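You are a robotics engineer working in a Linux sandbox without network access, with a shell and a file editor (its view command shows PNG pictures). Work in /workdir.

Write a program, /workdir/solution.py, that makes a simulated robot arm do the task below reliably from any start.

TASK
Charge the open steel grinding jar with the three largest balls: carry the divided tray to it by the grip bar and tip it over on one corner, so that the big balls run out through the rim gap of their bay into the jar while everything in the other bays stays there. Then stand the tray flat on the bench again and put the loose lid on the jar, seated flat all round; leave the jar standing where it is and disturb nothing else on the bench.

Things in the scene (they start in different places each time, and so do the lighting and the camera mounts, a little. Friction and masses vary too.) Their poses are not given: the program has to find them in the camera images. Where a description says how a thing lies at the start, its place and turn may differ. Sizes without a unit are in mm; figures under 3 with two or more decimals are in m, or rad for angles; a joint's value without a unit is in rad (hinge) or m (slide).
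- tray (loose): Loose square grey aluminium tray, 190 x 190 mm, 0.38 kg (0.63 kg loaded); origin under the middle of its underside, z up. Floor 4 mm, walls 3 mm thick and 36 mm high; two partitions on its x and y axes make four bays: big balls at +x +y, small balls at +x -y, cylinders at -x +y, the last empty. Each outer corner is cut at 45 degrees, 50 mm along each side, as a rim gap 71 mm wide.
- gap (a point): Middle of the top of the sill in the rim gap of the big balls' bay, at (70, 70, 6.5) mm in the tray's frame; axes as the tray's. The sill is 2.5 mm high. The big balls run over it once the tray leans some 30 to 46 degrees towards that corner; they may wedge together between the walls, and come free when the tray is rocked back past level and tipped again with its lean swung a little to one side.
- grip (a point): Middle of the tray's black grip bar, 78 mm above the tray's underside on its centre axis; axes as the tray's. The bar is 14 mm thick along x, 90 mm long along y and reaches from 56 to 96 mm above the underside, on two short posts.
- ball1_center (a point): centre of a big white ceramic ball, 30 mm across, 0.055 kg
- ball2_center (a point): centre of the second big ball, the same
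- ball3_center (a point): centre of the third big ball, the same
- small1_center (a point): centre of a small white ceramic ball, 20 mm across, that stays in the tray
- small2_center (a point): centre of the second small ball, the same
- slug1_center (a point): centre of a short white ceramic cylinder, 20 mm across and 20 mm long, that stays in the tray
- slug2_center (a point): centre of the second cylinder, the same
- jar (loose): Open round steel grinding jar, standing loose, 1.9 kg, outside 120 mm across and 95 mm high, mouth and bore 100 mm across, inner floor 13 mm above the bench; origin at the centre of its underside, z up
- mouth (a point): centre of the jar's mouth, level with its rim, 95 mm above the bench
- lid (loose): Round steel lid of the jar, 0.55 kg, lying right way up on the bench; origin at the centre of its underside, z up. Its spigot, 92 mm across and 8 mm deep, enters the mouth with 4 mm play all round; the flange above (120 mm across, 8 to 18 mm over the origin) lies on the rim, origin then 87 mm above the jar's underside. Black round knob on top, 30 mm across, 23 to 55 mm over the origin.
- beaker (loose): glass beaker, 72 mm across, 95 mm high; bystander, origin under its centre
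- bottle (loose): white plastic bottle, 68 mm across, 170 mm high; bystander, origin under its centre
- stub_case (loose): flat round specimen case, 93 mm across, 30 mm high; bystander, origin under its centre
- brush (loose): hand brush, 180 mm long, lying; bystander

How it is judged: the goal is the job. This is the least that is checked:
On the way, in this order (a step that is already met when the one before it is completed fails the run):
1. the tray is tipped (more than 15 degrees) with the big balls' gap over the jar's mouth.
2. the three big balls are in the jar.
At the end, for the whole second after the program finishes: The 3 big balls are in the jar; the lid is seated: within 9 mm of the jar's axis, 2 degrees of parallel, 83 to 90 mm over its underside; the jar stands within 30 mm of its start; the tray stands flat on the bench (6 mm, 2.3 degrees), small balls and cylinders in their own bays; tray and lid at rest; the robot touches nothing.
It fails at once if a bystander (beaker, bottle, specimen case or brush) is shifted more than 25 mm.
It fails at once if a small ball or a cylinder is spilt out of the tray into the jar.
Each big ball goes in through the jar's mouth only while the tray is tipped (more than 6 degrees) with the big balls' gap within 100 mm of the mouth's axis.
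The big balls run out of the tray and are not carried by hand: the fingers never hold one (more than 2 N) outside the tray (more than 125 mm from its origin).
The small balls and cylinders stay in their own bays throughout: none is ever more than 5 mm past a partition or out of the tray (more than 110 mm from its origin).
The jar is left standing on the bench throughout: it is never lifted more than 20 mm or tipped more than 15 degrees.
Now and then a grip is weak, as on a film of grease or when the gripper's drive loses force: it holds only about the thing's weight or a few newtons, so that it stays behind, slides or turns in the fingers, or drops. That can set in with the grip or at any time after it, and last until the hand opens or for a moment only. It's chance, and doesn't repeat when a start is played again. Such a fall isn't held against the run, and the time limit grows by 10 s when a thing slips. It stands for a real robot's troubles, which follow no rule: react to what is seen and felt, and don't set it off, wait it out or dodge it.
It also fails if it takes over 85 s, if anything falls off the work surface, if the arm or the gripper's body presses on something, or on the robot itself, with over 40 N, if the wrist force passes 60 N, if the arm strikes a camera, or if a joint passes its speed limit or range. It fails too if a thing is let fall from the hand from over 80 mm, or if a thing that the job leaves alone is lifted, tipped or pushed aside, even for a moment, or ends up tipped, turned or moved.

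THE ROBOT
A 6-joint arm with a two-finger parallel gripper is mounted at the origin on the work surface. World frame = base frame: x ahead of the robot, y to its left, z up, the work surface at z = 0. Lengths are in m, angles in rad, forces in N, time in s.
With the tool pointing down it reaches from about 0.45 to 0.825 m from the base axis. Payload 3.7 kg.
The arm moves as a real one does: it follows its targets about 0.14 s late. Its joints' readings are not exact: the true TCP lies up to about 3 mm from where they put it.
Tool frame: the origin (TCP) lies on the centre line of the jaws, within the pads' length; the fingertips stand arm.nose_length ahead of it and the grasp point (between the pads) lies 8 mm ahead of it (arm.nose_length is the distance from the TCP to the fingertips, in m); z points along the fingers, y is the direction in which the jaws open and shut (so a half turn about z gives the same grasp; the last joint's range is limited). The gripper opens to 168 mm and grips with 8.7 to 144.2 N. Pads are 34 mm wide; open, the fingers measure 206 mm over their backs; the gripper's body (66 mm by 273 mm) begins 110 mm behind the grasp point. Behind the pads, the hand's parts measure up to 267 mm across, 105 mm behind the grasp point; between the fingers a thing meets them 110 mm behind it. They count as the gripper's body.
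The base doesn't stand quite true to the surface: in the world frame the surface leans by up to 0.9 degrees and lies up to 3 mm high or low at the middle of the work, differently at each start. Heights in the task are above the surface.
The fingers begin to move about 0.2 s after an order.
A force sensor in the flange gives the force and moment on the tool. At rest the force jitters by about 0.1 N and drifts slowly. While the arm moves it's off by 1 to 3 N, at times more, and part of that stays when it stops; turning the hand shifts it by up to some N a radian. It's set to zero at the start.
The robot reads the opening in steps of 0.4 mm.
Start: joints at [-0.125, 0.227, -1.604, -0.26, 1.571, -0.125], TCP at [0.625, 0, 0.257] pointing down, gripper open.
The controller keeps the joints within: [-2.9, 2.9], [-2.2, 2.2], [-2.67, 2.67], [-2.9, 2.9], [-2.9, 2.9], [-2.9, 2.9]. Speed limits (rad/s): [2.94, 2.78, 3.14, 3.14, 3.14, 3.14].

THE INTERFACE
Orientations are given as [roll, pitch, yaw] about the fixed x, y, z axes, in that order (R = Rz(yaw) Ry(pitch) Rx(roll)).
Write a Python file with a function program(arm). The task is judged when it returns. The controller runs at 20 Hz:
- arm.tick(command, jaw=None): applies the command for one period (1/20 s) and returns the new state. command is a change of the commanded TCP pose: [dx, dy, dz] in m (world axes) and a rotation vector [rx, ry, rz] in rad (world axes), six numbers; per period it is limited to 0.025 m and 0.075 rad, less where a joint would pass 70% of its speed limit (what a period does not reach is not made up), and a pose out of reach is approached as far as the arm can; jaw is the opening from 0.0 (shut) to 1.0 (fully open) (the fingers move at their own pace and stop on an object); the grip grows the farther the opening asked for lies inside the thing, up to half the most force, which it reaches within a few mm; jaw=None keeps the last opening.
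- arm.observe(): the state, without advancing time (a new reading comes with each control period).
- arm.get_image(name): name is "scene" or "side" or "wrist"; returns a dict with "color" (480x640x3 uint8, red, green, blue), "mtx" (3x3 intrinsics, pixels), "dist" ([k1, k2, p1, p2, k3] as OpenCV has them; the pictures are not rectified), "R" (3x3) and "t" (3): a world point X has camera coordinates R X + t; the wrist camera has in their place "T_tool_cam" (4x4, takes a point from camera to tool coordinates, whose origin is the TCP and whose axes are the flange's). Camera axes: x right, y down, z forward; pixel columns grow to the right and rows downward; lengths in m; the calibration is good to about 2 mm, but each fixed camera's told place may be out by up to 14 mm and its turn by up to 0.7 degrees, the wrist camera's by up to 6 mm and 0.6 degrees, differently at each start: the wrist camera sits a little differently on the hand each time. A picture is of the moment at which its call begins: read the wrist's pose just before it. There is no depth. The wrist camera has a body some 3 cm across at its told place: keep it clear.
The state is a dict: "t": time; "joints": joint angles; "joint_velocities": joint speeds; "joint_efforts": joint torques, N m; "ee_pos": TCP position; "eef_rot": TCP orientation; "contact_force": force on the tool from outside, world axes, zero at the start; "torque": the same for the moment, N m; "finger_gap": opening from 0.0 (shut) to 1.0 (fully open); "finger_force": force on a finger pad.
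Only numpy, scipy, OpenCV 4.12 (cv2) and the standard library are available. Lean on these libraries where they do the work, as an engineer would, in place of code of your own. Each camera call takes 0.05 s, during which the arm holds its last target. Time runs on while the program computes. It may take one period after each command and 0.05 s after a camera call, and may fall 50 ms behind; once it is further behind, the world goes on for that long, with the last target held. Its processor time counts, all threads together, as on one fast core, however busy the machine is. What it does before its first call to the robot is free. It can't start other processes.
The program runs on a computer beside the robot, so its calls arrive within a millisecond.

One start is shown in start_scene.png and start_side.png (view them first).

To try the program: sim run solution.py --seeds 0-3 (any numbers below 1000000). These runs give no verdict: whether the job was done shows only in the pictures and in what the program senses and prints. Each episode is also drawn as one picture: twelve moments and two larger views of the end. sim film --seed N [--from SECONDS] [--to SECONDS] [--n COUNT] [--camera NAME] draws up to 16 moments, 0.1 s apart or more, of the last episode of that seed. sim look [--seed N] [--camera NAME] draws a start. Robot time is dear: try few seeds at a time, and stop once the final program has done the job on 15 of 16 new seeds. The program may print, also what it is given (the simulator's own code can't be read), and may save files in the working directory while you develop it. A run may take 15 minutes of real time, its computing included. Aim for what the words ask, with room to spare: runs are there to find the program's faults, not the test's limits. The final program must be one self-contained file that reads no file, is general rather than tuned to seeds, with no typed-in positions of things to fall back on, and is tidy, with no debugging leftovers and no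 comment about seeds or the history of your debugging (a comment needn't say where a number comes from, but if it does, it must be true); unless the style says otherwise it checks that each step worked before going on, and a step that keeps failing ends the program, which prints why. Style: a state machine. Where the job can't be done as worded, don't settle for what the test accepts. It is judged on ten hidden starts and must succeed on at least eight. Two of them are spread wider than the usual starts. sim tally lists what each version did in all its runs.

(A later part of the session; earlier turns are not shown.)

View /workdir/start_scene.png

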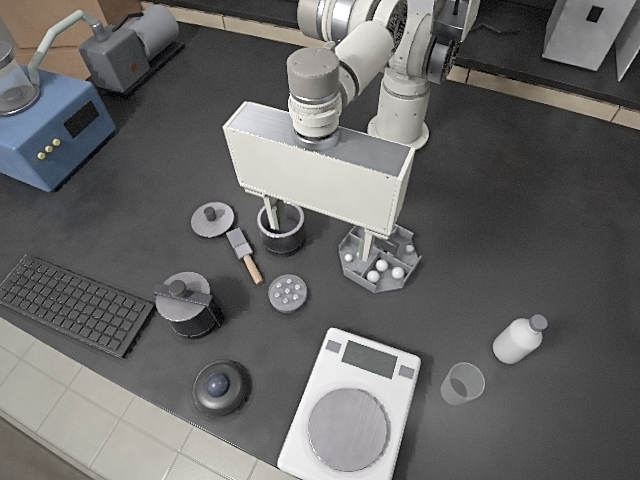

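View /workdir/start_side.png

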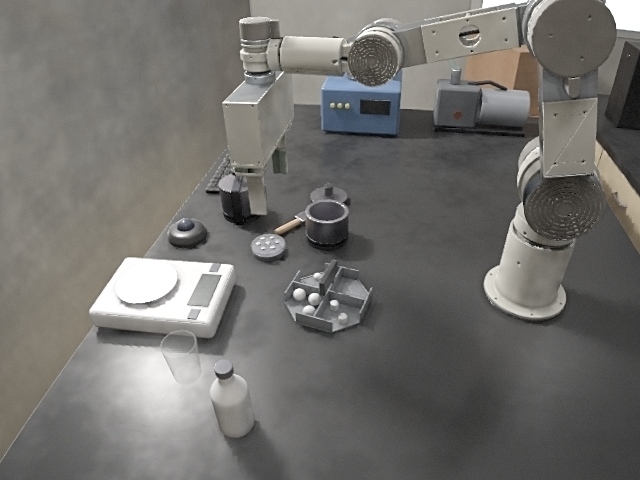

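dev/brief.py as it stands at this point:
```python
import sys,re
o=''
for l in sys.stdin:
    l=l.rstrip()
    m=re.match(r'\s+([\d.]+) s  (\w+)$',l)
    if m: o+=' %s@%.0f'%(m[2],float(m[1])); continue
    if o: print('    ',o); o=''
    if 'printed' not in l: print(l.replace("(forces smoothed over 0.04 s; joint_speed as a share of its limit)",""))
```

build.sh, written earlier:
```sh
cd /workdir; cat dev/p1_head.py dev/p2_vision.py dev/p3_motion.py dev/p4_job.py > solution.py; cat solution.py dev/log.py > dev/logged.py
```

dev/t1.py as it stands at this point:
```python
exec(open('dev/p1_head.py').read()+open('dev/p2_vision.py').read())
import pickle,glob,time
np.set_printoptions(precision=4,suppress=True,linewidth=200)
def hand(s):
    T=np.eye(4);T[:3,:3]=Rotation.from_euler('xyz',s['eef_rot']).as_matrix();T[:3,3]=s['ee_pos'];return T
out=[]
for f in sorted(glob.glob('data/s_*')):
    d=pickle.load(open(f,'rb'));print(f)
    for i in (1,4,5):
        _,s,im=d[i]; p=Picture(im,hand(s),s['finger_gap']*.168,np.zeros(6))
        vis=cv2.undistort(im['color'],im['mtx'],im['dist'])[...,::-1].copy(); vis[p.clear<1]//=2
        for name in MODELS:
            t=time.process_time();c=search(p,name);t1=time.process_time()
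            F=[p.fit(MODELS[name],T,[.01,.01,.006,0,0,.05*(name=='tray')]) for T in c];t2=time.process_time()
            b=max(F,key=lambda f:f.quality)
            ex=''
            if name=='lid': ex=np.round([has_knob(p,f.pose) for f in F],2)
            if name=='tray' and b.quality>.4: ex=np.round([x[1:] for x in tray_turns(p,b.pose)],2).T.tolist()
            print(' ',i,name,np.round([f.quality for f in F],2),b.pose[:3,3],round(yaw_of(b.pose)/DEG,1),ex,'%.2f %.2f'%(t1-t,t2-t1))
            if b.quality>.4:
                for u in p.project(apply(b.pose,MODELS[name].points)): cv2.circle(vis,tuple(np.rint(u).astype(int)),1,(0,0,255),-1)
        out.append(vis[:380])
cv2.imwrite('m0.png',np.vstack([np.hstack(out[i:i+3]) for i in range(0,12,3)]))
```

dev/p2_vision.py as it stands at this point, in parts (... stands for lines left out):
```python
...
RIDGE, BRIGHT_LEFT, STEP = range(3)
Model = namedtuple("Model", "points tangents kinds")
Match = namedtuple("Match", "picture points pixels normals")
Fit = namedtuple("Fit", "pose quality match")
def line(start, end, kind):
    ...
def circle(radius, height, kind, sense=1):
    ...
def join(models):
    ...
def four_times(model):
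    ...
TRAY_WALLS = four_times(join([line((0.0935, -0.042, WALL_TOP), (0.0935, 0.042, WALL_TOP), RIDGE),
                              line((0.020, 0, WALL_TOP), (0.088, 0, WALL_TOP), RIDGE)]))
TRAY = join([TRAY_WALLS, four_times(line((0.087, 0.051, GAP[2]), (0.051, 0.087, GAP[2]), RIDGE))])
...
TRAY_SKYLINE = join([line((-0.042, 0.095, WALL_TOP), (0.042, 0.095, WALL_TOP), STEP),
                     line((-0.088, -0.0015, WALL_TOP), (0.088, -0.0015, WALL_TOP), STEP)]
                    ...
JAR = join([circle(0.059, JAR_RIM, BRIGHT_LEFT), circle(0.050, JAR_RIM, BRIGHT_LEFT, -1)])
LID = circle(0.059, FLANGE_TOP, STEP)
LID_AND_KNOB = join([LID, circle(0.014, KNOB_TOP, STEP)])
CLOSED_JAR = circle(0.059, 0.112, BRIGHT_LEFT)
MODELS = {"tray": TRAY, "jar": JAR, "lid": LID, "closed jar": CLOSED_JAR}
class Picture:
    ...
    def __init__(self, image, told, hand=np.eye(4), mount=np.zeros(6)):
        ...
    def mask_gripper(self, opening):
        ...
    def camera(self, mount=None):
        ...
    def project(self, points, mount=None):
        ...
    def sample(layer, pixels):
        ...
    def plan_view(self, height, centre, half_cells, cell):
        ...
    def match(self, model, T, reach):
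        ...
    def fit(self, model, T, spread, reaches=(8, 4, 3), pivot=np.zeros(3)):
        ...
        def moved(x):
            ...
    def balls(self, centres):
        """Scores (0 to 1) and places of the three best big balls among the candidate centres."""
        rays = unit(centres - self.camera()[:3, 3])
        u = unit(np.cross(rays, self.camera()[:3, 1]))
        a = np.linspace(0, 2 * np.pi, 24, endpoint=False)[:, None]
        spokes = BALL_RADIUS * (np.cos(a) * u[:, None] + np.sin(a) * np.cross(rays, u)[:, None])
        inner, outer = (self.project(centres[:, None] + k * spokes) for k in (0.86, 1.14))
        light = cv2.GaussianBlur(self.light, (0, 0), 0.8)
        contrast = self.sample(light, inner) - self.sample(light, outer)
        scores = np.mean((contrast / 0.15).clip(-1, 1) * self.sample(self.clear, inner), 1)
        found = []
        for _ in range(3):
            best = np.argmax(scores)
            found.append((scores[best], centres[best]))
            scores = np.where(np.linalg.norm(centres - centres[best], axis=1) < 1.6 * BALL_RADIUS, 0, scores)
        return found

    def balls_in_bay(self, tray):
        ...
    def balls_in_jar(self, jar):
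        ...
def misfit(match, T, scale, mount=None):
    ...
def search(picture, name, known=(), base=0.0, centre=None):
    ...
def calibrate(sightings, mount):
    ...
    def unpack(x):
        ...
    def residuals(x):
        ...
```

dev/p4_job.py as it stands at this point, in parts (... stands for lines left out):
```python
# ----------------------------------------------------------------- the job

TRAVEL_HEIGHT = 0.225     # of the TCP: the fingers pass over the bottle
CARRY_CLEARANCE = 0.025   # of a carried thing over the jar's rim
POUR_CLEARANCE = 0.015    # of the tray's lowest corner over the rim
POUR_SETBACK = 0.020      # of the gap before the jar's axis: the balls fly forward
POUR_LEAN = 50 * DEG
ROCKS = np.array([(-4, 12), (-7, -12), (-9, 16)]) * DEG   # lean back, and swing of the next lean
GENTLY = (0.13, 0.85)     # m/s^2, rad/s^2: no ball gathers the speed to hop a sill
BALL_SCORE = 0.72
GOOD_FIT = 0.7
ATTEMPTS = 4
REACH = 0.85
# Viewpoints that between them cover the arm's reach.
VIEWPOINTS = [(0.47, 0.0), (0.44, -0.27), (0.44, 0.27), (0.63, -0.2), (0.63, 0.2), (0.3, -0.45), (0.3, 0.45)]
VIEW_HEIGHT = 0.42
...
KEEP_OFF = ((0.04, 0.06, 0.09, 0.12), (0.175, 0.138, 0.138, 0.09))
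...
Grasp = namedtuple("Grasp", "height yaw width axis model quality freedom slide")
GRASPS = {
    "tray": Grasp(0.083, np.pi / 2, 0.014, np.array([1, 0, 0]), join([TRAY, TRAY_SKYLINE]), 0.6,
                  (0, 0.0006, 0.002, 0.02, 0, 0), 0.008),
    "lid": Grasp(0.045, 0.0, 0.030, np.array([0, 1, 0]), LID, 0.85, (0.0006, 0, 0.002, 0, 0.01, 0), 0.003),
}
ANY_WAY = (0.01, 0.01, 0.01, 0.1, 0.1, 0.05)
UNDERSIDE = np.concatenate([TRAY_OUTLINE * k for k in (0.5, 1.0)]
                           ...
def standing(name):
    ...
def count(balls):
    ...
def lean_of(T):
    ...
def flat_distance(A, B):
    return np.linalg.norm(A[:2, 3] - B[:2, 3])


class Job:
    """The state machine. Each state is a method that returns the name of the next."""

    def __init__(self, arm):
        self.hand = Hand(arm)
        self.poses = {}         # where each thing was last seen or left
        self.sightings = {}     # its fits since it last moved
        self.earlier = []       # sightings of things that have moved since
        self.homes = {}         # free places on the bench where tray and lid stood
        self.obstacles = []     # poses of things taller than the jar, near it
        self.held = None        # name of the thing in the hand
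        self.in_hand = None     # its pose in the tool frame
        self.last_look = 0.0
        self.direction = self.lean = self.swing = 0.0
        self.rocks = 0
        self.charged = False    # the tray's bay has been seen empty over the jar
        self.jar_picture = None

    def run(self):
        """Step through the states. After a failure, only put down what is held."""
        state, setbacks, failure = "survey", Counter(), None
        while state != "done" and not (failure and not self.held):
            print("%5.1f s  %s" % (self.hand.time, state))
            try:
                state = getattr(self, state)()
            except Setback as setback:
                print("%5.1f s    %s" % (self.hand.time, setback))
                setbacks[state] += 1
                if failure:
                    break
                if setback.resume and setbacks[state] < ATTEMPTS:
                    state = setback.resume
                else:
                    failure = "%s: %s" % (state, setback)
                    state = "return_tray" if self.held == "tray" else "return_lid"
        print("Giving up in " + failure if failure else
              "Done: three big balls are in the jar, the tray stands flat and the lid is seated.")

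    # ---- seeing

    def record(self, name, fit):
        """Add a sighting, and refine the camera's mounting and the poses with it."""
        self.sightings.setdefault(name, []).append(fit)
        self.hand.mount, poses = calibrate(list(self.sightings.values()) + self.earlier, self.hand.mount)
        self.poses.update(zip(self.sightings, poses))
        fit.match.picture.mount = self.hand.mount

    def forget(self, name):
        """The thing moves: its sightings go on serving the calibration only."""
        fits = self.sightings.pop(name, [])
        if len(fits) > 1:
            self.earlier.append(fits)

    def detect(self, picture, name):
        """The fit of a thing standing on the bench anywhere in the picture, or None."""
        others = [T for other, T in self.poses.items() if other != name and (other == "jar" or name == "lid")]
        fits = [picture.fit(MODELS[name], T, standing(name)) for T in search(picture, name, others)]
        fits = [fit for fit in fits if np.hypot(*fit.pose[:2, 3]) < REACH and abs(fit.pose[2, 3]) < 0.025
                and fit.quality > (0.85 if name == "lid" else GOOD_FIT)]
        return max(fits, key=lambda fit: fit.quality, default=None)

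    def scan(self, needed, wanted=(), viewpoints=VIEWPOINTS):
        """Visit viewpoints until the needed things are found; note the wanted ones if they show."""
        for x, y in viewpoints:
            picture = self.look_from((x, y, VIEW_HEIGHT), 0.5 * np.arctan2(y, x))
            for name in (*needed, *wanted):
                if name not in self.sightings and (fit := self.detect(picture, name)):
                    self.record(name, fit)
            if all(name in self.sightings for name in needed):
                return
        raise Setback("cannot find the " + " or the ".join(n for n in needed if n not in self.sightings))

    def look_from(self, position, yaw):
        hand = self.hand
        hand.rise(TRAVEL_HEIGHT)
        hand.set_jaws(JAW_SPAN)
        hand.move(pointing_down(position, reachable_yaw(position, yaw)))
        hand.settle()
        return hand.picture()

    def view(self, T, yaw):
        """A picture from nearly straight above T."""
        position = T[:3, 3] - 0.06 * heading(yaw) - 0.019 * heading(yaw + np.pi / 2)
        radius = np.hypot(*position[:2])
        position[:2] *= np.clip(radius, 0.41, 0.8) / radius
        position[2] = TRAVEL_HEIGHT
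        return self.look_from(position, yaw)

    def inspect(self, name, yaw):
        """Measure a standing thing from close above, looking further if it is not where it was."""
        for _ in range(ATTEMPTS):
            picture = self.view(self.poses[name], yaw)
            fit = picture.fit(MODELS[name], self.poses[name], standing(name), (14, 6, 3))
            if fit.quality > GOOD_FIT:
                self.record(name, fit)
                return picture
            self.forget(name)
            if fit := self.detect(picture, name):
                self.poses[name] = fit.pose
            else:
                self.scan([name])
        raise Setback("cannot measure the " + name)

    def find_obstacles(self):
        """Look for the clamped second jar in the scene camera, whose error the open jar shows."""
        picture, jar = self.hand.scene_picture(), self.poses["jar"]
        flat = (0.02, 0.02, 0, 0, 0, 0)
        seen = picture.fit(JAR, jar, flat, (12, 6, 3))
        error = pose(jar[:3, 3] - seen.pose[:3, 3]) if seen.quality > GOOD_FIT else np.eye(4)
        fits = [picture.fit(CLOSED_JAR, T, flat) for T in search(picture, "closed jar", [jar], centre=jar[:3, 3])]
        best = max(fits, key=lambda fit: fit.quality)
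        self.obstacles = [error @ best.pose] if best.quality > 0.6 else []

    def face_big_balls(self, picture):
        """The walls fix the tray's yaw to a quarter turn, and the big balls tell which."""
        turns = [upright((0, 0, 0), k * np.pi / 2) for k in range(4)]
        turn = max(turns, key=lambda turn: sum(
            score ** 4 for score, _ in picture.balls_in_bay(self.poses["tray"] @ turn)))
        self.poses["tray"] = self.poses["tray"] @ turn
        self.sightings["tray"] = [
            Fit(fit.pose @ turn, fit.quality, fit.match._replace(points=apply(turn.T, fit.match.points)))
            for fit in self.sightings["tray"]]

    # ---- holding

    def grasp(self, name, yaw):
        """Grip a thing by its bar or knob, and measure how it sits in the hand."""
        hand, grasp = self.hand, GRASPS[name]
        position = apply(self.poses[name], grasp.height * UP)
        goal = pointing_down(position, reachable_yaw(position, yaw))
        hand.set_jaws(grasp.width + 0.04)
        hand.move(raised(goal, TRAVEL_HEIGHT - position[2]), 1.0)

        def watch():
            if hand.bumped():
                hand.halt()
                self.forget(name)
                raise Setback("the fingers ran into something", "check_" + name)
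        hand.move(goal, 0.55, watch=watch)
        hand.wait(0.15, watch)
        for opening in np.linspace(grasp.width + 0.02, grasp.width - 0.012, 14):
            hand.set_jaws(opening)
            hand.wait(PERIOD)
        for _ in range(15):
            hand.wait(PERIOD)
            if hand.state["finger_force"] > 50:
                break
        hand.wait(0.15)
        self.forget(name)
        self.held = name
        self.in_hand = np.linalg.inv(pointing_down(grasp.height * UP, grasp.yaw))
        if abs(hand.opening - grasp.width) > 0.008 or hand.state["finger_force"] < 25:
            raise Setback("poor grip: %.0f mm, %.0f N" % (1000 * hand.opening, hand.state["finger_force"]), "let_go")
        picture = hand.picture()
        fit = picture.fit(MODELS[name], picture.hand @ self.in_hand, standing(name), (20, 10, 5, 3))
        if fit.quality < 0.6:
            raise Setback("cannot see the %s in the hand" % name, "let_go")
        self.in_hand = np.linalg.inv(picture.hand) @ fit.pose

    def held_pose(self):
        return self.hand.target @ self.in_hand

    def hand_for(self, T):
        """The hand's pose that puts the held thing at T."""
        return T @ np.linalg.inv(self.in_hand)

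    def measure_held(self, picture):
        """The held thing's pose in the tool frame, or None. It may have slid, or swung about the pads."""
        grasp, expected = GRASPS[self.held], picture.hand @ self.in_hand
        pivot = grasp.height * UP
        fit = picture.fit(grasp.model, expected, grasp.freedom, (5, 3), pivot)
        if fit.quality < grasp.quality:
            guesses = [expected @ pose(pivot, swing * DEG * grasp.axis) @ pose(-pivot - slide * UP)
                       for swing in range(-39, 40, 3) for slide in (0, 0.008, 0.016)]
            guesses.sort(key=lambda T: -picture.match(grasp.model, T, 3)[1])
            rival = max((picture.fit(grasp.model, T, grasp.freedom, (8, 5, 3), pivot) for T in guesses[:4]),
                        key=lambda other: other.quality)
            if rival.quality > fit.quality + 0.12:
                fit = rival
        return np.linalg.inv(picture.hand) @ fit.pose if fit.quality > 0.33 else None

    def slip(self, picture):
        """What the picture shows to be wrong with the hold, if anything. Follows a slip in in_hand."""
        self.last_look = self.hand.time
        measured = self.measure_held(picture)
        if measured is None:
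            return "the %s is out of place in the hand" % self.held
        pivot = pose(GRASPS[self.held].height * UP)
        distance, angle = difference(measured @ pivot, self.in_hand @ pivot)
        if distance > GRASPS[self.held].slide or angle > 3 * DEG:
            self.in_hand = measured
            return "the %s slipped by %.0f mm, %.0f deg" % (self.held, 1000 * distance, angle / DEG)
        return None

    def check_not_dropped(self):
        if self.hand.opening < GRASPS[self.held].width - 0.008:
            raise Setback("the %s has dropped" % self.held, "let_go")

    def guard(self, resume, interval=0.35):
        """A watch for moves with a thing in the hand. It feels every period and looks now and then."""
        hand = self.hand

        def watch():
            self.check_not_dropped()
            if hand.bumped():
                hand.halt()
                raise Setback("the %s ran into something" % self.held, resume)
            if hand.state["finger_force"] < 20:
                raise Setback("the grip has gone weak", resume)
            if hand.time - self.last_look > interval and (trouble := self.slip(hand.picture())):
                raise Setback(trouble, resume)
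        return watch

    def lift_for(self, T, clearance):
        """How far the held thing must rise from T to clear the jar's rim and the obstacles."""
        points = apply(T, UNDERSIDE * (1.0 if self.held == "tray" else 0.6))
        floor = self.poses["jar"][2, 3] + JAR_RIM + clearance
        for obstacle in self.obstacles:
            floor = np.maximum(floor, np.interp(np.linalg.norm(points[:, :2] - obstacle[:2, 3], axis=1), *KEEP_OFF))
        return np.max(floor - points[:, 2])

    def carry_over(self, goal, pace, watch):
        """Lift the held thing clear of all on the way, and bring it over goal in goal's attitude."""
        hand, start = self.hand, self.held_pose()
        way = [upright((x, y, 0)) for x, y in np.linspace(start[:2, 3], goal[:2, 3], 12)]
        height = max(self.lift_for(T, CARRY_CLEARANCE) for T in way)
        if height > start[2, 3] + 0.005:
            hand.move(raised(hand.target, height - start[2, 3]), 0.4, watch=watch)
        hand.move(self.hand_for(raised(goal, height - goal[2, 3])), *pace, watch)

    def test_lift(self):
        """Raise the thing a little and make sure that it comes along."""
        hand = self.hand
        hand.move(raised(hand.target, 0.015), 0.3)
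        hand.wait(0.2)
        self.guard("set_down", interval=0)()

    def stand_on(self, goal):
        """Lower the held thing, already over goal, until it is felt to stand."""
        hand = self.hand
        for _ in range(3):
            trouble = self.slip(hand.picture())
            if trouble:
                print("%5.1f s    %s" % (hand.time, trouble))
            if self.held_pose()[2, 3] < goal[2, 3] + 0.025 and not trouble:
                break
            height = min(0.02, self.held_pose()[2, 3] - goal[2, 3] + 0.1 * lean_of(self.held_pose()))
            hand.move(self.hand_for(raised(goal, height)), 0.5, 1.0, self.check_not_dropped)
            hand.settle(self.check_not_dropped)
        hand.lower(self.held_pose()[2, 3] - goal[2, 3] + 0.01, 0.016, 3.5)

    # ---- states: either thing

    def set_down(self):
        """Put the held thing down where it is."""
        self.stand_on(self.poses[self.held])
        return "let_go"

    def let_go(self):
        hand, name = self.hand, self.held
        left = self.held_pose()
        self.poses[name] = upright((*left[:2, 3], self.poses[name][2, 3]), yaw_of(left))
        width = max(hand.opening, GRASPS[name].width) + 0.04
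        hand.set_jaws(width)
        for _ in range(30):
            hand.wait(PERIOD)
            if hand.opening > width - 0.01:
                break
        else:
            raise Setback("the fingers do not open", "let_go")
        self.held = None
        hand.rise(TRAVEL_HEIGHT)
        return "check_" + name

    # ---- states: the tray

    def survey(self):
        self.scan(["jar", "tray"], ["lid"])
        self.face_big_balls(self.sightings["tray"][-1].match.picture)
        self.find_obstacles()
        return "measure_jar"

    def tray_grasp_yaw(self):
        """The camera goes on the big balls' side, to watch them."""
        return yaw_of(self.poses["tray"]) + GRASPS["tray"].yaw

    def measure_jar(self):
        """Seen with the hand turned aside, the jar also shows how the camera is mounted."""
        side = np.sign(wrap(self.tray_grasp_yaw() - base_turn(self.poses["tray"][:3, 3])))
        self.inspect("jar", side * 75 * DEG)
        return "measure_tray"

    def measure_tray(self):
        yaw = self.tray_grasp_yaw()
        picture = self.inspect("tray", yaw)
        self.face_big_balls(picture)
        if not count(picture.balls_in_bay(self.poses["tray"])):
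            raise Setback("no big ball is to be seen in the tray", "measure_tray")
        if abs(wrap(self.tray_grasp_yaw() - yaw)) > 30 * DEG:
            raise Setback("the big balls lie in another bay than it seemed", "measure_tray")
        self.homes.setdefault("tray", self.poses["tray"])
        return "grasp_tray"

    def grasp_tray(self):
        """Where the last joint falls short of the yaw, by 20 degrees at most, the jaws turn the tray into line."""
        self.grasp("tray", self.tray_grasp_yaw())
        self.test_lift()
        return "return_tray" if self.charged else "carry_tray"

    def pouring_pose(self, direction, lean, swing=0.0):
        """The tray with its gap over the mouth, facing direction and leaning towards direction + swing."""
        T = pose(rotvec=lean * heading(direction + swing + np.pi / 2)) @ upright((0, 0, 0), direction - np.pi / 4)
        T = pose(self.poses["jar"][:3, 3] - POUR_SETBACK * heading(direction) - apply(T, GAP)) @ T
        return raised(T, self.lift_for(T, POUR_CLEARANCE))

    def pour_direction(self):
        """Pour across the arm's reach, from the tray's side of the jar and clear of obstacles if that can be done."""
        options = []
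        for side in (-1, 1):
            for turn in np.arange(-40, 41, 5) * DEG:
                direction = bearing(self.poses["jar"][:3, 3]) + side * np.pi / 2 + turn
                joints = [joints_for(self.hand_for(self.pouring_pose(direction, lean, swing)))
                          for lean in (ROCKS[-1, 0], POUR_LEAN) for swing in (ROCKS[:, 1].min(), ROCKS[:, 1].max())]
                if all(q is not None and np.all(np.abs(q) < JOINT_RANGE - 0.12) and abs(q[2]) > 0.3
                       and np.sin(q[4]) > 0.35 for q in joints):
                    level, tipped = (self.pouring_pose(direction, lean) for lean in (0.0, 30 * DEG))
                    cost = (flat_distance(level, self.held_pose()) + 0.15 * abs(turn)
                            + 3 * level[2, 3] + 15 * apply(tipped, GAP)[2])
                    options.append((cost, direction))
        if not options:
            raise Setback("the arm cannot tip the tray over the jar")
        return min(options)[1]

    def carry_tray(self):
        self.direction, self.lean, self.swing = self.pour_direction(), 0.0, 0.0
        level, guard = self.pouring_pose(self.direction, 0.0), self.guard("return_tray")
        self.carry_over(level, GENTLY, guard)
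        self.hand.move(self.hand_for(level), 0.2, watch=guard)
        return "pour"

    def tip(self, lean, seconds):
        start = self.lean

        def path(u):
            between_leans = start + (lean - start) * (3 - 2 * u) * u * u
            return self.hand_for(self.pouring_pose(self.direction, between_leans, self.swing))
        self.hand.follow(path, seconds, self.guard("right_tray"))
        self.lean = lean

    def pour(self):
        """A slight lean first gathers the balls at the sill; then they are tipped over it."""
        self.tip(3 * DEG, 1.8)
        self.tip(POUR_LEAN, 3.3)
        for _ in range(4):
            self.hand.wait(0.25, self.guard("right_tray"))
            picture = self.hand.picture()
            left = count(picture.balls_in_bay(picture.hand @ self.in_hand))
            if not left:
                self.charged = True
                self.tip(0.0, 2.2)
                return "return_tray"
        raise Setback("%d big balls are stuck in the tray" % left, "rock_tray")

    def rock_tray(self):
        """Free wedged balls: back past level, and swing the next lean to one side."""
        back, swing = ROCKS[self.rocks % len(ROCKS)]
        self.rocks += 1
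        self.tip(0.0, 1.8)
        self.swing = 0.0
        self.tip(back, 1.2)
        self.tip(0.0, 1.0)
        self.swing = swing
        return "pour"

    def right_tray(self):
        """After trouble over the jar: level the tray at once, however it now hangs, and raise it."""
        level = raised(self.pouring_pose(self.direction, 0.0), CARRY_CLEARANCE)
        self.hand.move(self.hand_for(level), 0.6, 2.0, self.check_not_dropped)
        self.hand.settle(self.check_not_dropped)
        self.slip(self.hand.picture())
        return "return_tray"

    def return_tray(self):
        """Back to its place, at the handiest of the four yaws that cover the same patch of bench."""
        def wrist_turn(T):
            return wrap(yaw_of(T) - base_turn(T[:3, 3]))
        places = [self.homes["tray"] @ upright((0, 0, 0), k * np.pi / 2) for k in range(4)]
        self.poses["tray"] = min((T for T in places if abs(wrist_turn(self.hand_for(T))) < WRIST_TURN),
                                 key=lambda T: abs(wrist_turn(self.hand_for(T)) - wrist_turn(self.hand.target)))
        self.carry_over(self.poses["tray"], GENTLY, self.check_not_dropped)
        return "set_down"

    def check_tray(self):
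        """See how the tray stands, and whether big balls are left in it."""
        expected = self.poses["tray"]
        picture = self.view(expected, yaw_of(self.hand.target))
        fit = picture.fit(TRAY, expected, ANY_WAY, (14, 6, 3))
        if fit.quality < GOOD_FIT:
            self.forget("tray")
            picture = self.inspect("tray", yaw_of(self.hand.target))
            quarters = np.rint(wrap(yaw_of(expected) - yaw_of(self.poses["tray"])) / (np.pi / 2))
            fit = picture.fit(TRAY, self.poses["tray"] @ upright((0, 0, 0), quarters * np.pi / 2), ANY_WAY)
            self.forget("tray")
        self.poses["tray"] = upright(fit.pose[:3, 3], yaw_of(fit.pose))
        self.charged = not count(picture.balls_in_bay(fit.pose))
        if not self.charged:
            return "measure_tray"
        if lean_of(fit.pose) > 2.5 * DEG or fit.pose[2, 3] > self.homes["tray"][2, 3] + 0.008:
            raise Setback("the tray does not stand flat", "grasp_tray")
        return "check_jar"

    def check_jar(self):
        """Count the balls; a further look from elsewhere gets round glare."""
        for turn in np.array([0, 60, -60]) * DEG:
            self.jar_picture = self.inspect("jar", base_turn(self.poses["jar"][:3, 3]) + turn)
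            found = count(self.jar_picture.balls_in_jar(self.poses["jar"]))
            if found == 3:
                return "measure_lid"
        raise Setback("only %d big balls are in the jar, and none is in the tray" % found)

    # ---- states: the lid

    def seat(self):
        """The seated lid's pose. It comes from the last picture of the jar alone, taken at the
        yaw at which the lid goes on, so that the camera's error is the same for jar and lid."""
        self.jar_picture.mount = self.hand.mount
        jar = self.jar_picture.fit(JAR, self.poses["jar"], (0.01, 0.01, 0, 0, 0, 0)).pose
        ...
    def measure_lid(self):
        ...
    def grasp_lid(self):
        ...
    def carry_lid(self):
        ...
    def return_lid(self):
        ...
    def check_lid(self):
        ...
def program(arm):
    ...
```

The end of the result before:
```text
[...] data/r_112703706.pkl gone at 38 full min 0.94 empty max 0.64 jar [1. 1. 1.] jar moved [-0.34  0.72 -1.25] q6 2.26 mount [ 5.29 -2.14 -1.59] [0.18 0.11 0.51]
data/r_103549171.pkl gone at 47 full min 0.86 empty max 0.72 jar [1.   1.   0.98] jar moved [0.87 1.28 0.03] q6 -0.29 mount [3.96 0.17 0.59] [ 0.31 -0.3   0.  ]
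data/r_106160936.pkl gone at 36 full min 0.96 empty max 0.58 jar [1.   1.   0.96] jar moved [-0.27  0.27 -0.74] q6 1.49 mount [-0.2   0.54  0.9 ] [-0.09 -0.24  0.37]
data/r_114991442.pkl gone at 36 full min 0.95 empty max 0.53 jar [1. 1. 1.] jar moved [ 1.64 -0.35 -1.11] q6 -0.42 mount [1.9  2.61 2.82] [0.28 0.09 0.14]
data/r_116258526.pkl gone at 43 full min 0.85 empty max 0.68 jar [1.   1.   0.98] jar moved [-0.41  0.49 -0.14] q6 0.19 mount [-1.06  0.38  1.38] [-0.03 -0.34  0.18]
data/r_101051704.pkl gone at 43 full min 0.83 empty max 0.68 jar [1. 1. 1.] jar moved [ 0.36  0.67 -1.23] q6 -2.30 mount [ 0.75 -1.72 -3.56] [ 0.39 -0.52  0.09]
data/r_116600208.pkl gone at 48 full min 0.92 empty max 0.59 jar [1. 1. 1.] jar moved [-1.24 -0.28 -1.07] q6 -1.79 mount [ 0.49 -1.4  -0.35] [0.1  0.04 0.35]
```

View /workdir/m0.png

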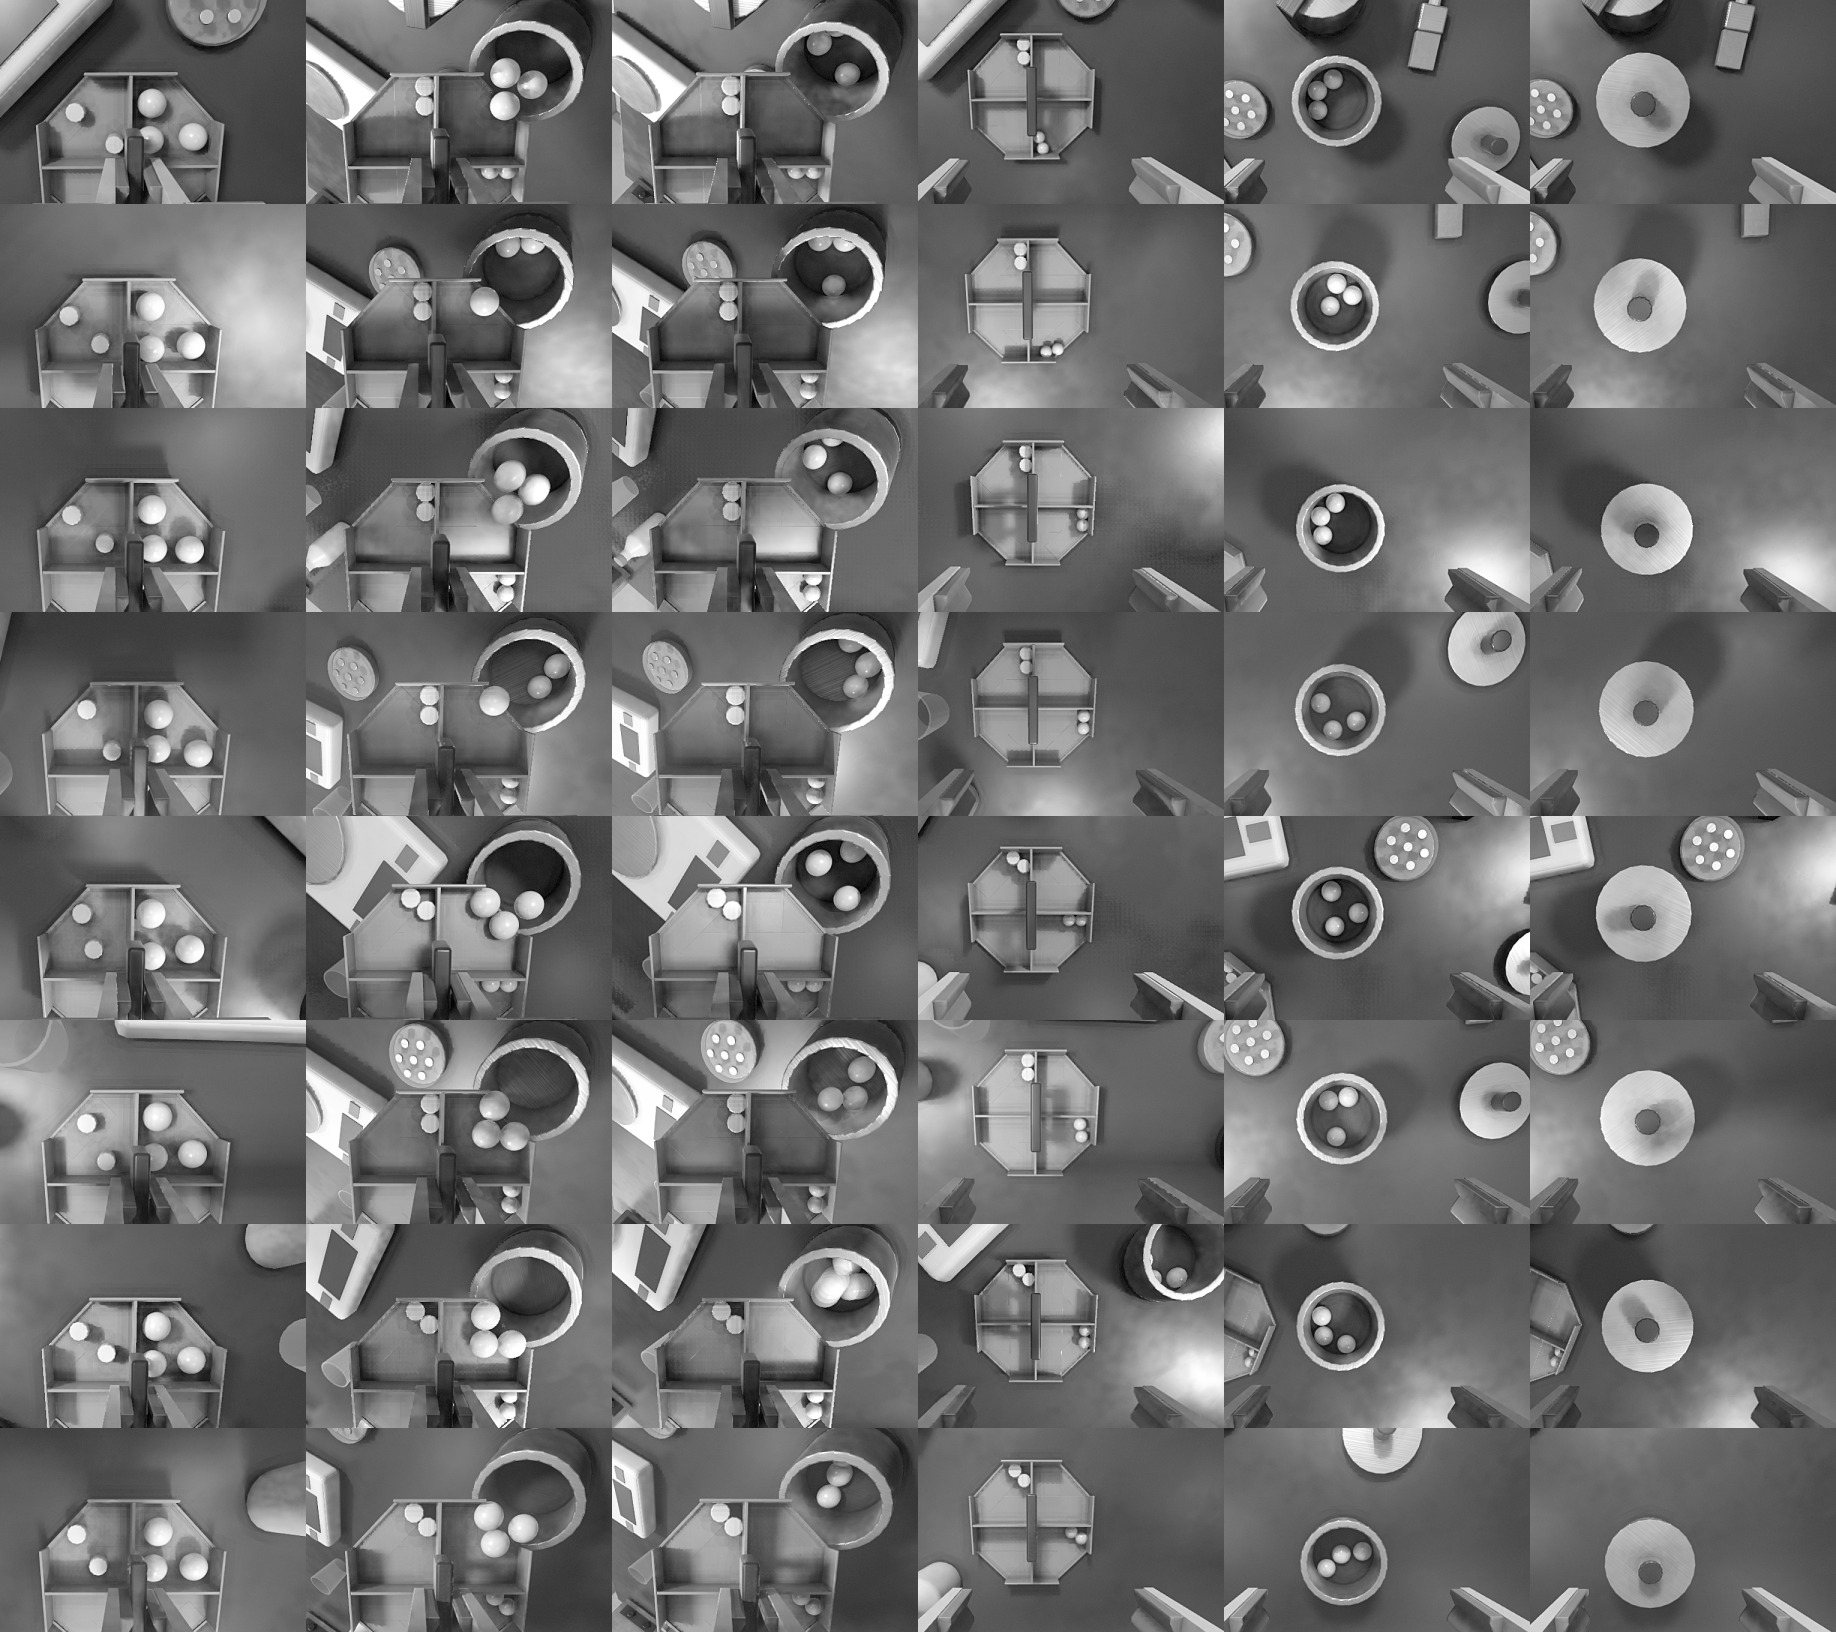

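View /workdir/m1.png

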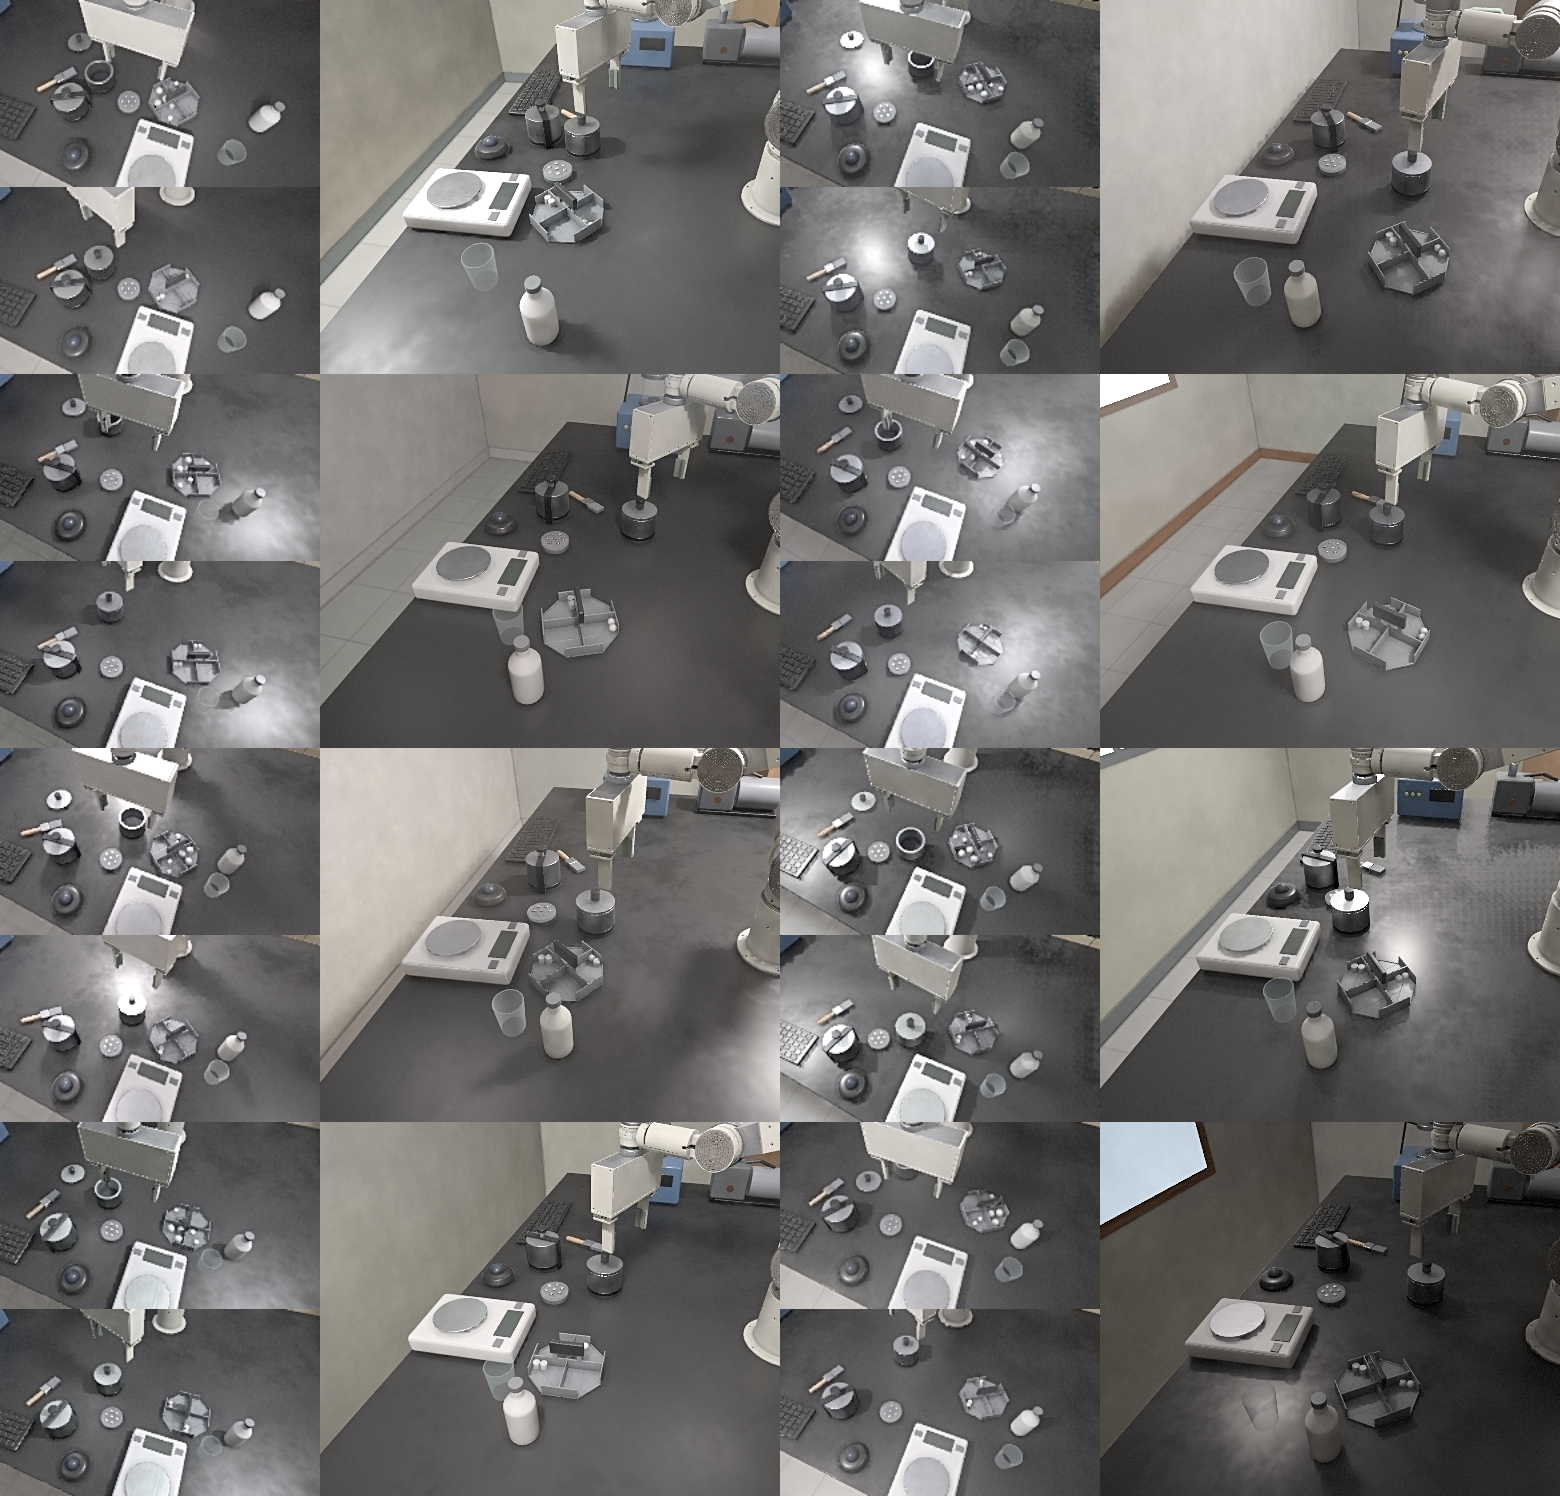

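```bash
cd /workdir; cat > dev/t6.py <<'E'
exec(open('solution.py').read())
import pickle,glob
np.set_printoptions(precision=2,suppress=True,linewidth=200)
def hand(s): return pose(s['ee_pos'],Rotation.from_euler('xyz',s['eef_rot']).as_rotvec())
def mk(mode):
  def balls(self,centres):
    rays = unit(centres - self.camera()[:3, 3]);u = unit(np.cross(rays, self.camera()[:3, 1]))
    a = np.linspace(0, 2 * np.pi, 24, endpoint=False)[:, None]
    spokes = BALL_RADIUS * (np.cos(a) * u[:, None] + np.sin(a) * np.cross(rays, u)[:, None])
    light = cv2.GaussianBlur(self.light, (0, 0), 0.8)
    L=[self.sample(light,self.project(centres[:, None] + k * spokes)) for k in (.62,.87,1.13,1.38)]
    c=L[1]-L[2]
    if mode==1: c=c-np.maximum(L[0]-L[1],0)
    if mode==2: c=c-np.maximum(L[0]-L[1],0)*.5-np.maximum(L[2]-L[3],0)*.5
    if mode==3: c=c-.05
    if mode==4: c=c-.04-np.maximum(L[0]-L[1],0)*.5
    scores=np.mean((c/.15).clip(-1,1)*self.sample(self.clear,self.project(centres[:, None] + .87 * spokes)),1);found=[]
    for _ in range(3):
        b=np.argmax(scores);found.append(scores[b]);scores=np.where(np.linalg.norm(centres-centres[b],axis=1)<1.6*BALL_RADIUS,-1,scores)
    return found
  return balls
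res={m:[[],[],[],[]] for m in range(5)}
for f in sorted(glob.glob('data/r_*')):
    log,ims=pickle.load(open(f,'rb'));ims=[x for x in ims if 'T_tool_cam' in x[1]]
    for x in ims: x[1]['color']=np.dstack([x[1]['color']]*3)
    P=[(lambda p:(p.mask_gripper(x[0]['finger_gap']*.168),p)[1])(Picture(x[1],x[1]['T_tool_cam'],hand(x[0]),x[2])) for x in ims]
    it=[i for i,x in enumerate(ims) if x[3]=='tray'];k=it[-1]
    tilt=np.array([np.arccos(-P[i].hand[2,2])/DEG for i in it]);top=np.argmax(tilt)
    for m in res:
        Picture.balls=mk(m)
        sc=np.array([P[i].balls_in_bay(P[i].hand@ims[i][4]) for i in it])
        res[m][0]+=list(sc[:top][(tilt[:top]>15)&(tilt[:top]<30)].ravel());res[m][1]+=list(sc[top:,0])
        res[m][2]+=P[k+2].balls_in_jar(P[k+2].fit(JAR,ims[k+2][5]['jar'],standing('jar')).pose)
        res[m][3]+=P[1].balls_in_jar(P[1].fit(JAR,ims[1][5]['jar'],standing('jar')).pose)
for m,r in res.items(): print(m,'ball in bay',np.sort(r[0])[[0,1,5,20]],'empty',np.sort(r[1])[-4:],'ball in jar',np.sort(r[2])[:3],'empty jar',np.sort(r[3])[-2:])
E
python3 dev/t6.py
```

```text
0 ball in bay [0.28 0.36 0.58 0.83] empty [0.66 0.67 0.71 0.76] ball in jar [0.88 0.92 0.93] empty jar [0.51 0.57]
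1 ball in bay [0.17 0.22 0.37 0.67] empty [0.5  0.52 0.54 0.55] ball in jar [0.64 0.7  0.76] empty jar [0.38 0.41]
2 ball in bay [0.19 0.22 0.32 0.73] empty [0.43 0.44 0.45 0.51] ball in jar [0.77 0.8  0.81] empty jar [0.32 0.33]
3 ball in bay [0.04 0.1  0.29 0.81] empty [0.5  0.51 0.55 0.57] ball in jar [0.84 0.86 0.88] empty jar [0.24 0.3 ]
4 ball in bay [0.02 0.08 0.22 0.71] empty [0.47 0.47 0.49 0.5 ] ball in jar [0.72 0.75 0.78] empty jar [0.23 0.26]
```

```bash
cd /workdir; python3 - <<'E'
s=open('dev/p2_vision.py').read()
s=s.replace("(contrast / 0.15).clip","((contrast - 0.05) / 0.15).clip").replace("for k in (0.86, 1.14)","for k in (0.87, 1.13)").replace("Scores (0 to 1) and places","Scores (1 at best) and places")
open('dev/p2_vision.py','w').write(s)
s=open('dev/p4_job.py').read()
s=s.replace("BALL_SCORE = 0.72","BALL_SCORE = 0.68")
s=s.replace("POUR_LEAN = 50 * DEG\n","POUR_LEAN = 50 * DEG\nLAST_LEAN = 55 * DEG      # for balls that stay at POUR_LEAN\n")
s=s.replace("""        self.charged = False    # the tray's bay has been seen empty over the jar
""","""        self.tipped = False     # big balls may have left the tray
        self.charged = False    # all three have been seen in the jar
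""")
s=s.replace('''                joints = [joints_for(self.hand_for(self.pouring_pose(direction, lean, swing)))
                          for lean in (ROCKS[-1, 0], POUR_LEAN) for swing in (ROCKS[:, 1].min(), ROCKS[:, 1].max())]
                if all(q is not None and np.all(np.abs(q) < JOINT_RANGE - 0.12) and abs(q[2]) > 0.3
                       and np.sin(q[4]) > 0.35 for q in joints):
''','''                attitudes = [(ROCKS[:, 0].min(), 0.0)] + [(POUR_LEAN, swing) for swing in ROCKS[:, 1]]
                if all(self.can_pour(direction, *attitude) for attitude in attitudes):
''')
s=s.replace('''    def pour_direction(self):''','''    def can_pour(self, direction, lean, swing):
        """Whether the arm reaches that pose with room to its limits and its singular poses."""
        q = joints_for(self.hand_for(self.pouring_pose(direction, lean, swing)))
        return q is not None and np.all(np.abs(q) < JOINT_RANGE - 0.12) and abs(q[2]) > 0.3 and np.sin(q[4]) > 0.35

    def pour_direction(self):''')
a=s.index("        self.tip(3 * DEG, 1.8)");b=s.index("    def rock_tray")
s=s[:a]+'''        self.tipped = True
        self.tip(3 * DEG, 1.8)
        self.tip(POUR_LEAN, 3.3)
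        left = self.balls_left()
        if left and self.can_pour(self.direction, LAST_LEAN, self.swing):
            self.tip(LAST_LEAN, 0.6)
            left = self.balls_left()
        if left:
            raise Setback("%d big balls are stuck in the tray" % left, "rock_tray")
        self.tip(0.0, 2.2)
        return "return_tray"

    def balls_left(self):
        """Give the balls a moment to run, and count those that stay."""
        for _ in range(2):
            self.hand.wait(0.3, self.guard("right_tray"))
            picture = self.hand.picture()
            left = count(picture.balls_in_bay(picture.hand @ self.in_hand))
            if not left:
                break
        return left

'''+s[b:]
a=s.index("    def check_tray");b=s.index("    # ---- states: the lid")
s=s[:a]+'''    def check_tray(self):
        """See where and how the tray stands."""
        expected = self.poses["tray"]
        picture = self.view(expected, yaw_of(self.hand.target))
        fit = picture.fit(TRAY, expected, ANY_WAY, (14, 6, 3))
        if fit.quality < GOOD_FIT:
            picture = self.inspect("tray", yaw_of(self.hand.target))
            quarters = np.rint(wrap(yaw_of(expected) - yaw_of(self.poses["tray"])) / (np.pi / 2))
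            fit = picture.fit(TRAY, self.poses["tray"] @ upright((0, 0, 0), quarters * np.pi / 2), ANY_WAY)
        self.forget("tray")
        self.poses["tray"] = upright(fit.pose[:3, 3], yaw_of(fit.pose))
        self.tray_flat = lean_of(fit.pose) < 2.5 * DEG and fit.pose[2, 3] < self.homes["tray"][2, 3] + 0.008
        self.tray_empty = not count(picture.balls_in_bay(fit.pose))
        return "check_jar" if self.tipped else "measure_tray"

    def check_jar(self):
        """Count the balls. If the tray has none of the missing ones, look again from elsewhere, round any glare."""
        for turn in np.array([0, 60, -60]) * DEG:
            self.jar_picture = self.inspect("jar", base_turn(self.poses["jar"][:3, 3]) + turn)
            found = count(self.jar_picture.balls_in_jar(self.poses["jar"]))
            self.charged |= found == 3
            if self.charged and not self.tray_flat:
                raise Setback("the tray does not stand flat", "grasp_tray")
            if self.charged:
                return "measure_lid"
            if not self.tray_empty:
                raise Setback("%d big balls are in the jar, and more in the tray" % found, "measure_tray")
        raise Setback("only %d big balls are in the jar, and none is in the tray" % found)

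'''+s[b:]
s=s.replace("        self.jar_picture = None\n","        self.tray_flat = True   # as last seen on the bench\n        self.tray_empty = False\n        self.jar_picture = None\n")
open('dev/p4_job.py','w').write(s)
E
cat > dev/inject.py <<'E'

# development-only fault injection
class _Faulty(_Log):
    weak=None; delta=0.0; fired=set(); drop_until=-1; last=None
    def tick(s,c,j=None):
        job=s.job; st=s.last or s.a.observe(); t=st['t']
        for i,(cond,kind,arg) in enumerate(FAULTS):
            if i not in s.fired and job.held and cond(job,st):
                s.fired.add(i); print('   >>> inject',kind,arg,round(t,2))
                if kind=='drop': s.drop_until=t+arg
                else: s.weak=(kind,arg); s.delta=0.0005; s.w0=st['finger_gap']*.168; s.t0=t
        if s.weak and j*.168>s.w0+.005: s.weak=None
        jj=j
        if s.weak:
            if t-s.t0>.4 and st['finger_gap']*.168>s.w0-.003: s.delta+=np.clip((s.weak[1]-st['finger_force'])*2e-6,-1e-5,1e-5)
            jj=(s.w0+s.OFF-s.delta)/.168 if st['finger_gap']*.168>s.w0-.003 and not (abs(job.hand.force[2]-s.fz)>99) else j
        else: s.fz=job.hand.force[2]
        if t<s.drop_until: jj=j+.02/.168
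        r=s.a.tick(c,jj); s.log.append((r,jj)); s.last=r
        return s.fake(r)
    OFF=0.0005
    def fake(s,r): return dict(r,finger_force=72.) if s.weak and s.weak[0]=='grease' else r
    def observe(s): return s.fake(s.a.observe())
_Log=_Faulty
def tilt(job): return np.arccos(-job.hand.target[2,2])/DEG
def dj(job): return flat_distance(job.held_pose(),job.poses['jar'])
E
sh dev/build.sh
mk(){ cat dev/logged.py dev/inject.py > dev/f_$1.py; cat >> dev/f_$1.py; }
mk a <<'E'
WRIST_TURN=1.93
_tip=Job.tip
def tip(self,lean,sec): _tip(self,min(lean,22*DEG) if self.rocks<2 else lean,sec)
Job.tip=tip
FAULTS=[(lambda j,s:j.held=='lid' and j.held_pose()[2,3]>.1 and dj(j)<.16,'drop',.5)]
E
mk b <<'E'
FAULTS=[(lambda j,s:j.held=='tray' and tilt(j)>10,'grease',5),(lambda j,s:j.held=='lid' and j.held_pose()[2,3]>.1 and dj(j)<.04,'drop',.5)]
E
sim run dev/f_a.py --seeds 10 | python3 dev/brief.py; sim run dev/f_b.py --seeds 12 | python3 dev/brief.py
```

```text
seed 10: stopped at 85.00 s: out of time (85.0 s, 0.66 s of it while the program computed)
  peaks : {'wrist_N': 9.18, 'joint_speed': 0.39}
      survey@0 measure_jar@1 measure_tray@4 grasp_tray@6 carry_tray@10 pour@16
     23.9 s    3 big balls are stuck in the tray
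      rock_tray@24 pour@28
     36.4 s    2 big balls are stuck in the tray
      rock_tray@36 pour@41 return_tray@50 set_down@54 let_go@57 check_tray@59 check_jar@60 measure_lid@62 grasp_lid@63 carry_lid@67
       >>> inject drop 0.5 69.36
     69.6 s    the grip has gone weak
      return_lid@70
     70.2 s    the lid has dropped
      let_go@70 check_lid@71
     72.1 s    the lid is not seated: 1.2 mm off the axis, -12.7 mm high, leaning 6.5 deg
      grasp_lid@72
     75.7 s    poor grip: 18 mm, 0 N
      let_go@76 check_lid@77
     77.8 s    the lid is not seated: 1.2 mm off the axis, -12.8 mm high, leaning 6.2 deg
      grasp_lid@78
     81.3 s    poor grip: 18 mm, 0 N
      let_go@81 check_lid@82
     83.4 s    the lid is not seated: 1.3 mm off the axis, -12.6 mm high, leaning 7.4 deg
      grasp_lid@83
    LOG data/r_112703706.pkl
seed 10 drawn, picture: /workdir/pics/film_35_10.png
1 run
seed 12: ran (76.23 s, 0.47 s of it while the program computed)
  peaks : {'wrist_N': 36.39, 'joint_speed': 0.57}
      survey@0 measure_jar@1 measure_tray@4 grasp_tray@5 carry_tray@9 pour@15
       >>> inject grease 5 17.98
      return_tray@24 set_down@27 let_go@30 check_tray@31 check_jar@32 measure_lid@33 grasp_lid@35 carry_lid@39
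     39.3 s    the lid slipped by 7 mm, 0 deg
      return_lid@39 set_down@39
     39.4 s    the lid slipped by 9 mm, 0 deg
     39.5 s    the lid has dropped
      let_go@40 check_lid@41 measure_lid@41 grasp_lid@42 carry_lid@46
       >>> inject drop 0.5 48.58
     48.9 s    the grip has gone weak
      return_lid@49 set_down@49
     48.9 s    the lid slipped by 3 mm, 0 deg
     49.5 s    the lid has dropped
      let_go@50 check_lid@51
     51.4 s    the lid is not seated: 16.6 mm off the axis, 6.2 mm high, leaning 7.2 deg
      grasp_lid@51 carry_lid@55 set_down@56 let_go@57 check_lid@58
     59.3 s    the lid is not seated: 3.2 mm off the axis, 9.1 mm high, leaning 0.9 deg
      grasp_lid@59 carry_lid@63 set_down@64 let_go@65 check_lid@66
     67.1 s    the lid is not seated: 0.8 mm off the axis, 9.0 mm high, leaning 1.7 deg
      grasp_lid@67 carry_lid@71 set_down@71 let_go@73 check_lid@74
     74.8 s    the lid is not seated: 2.6 mm off the axis, 8.5 mm high, leaning 12.4 deg
    Giving up in check_lid: the lid is not seated: 2.6 mm off the axis, 8.5 mm high, leaning 12.4 deg
    LOG data/r_114991442.pkl
seed 12 drawn, picture: /workdir/pics/film_36_12.png
1 run
```

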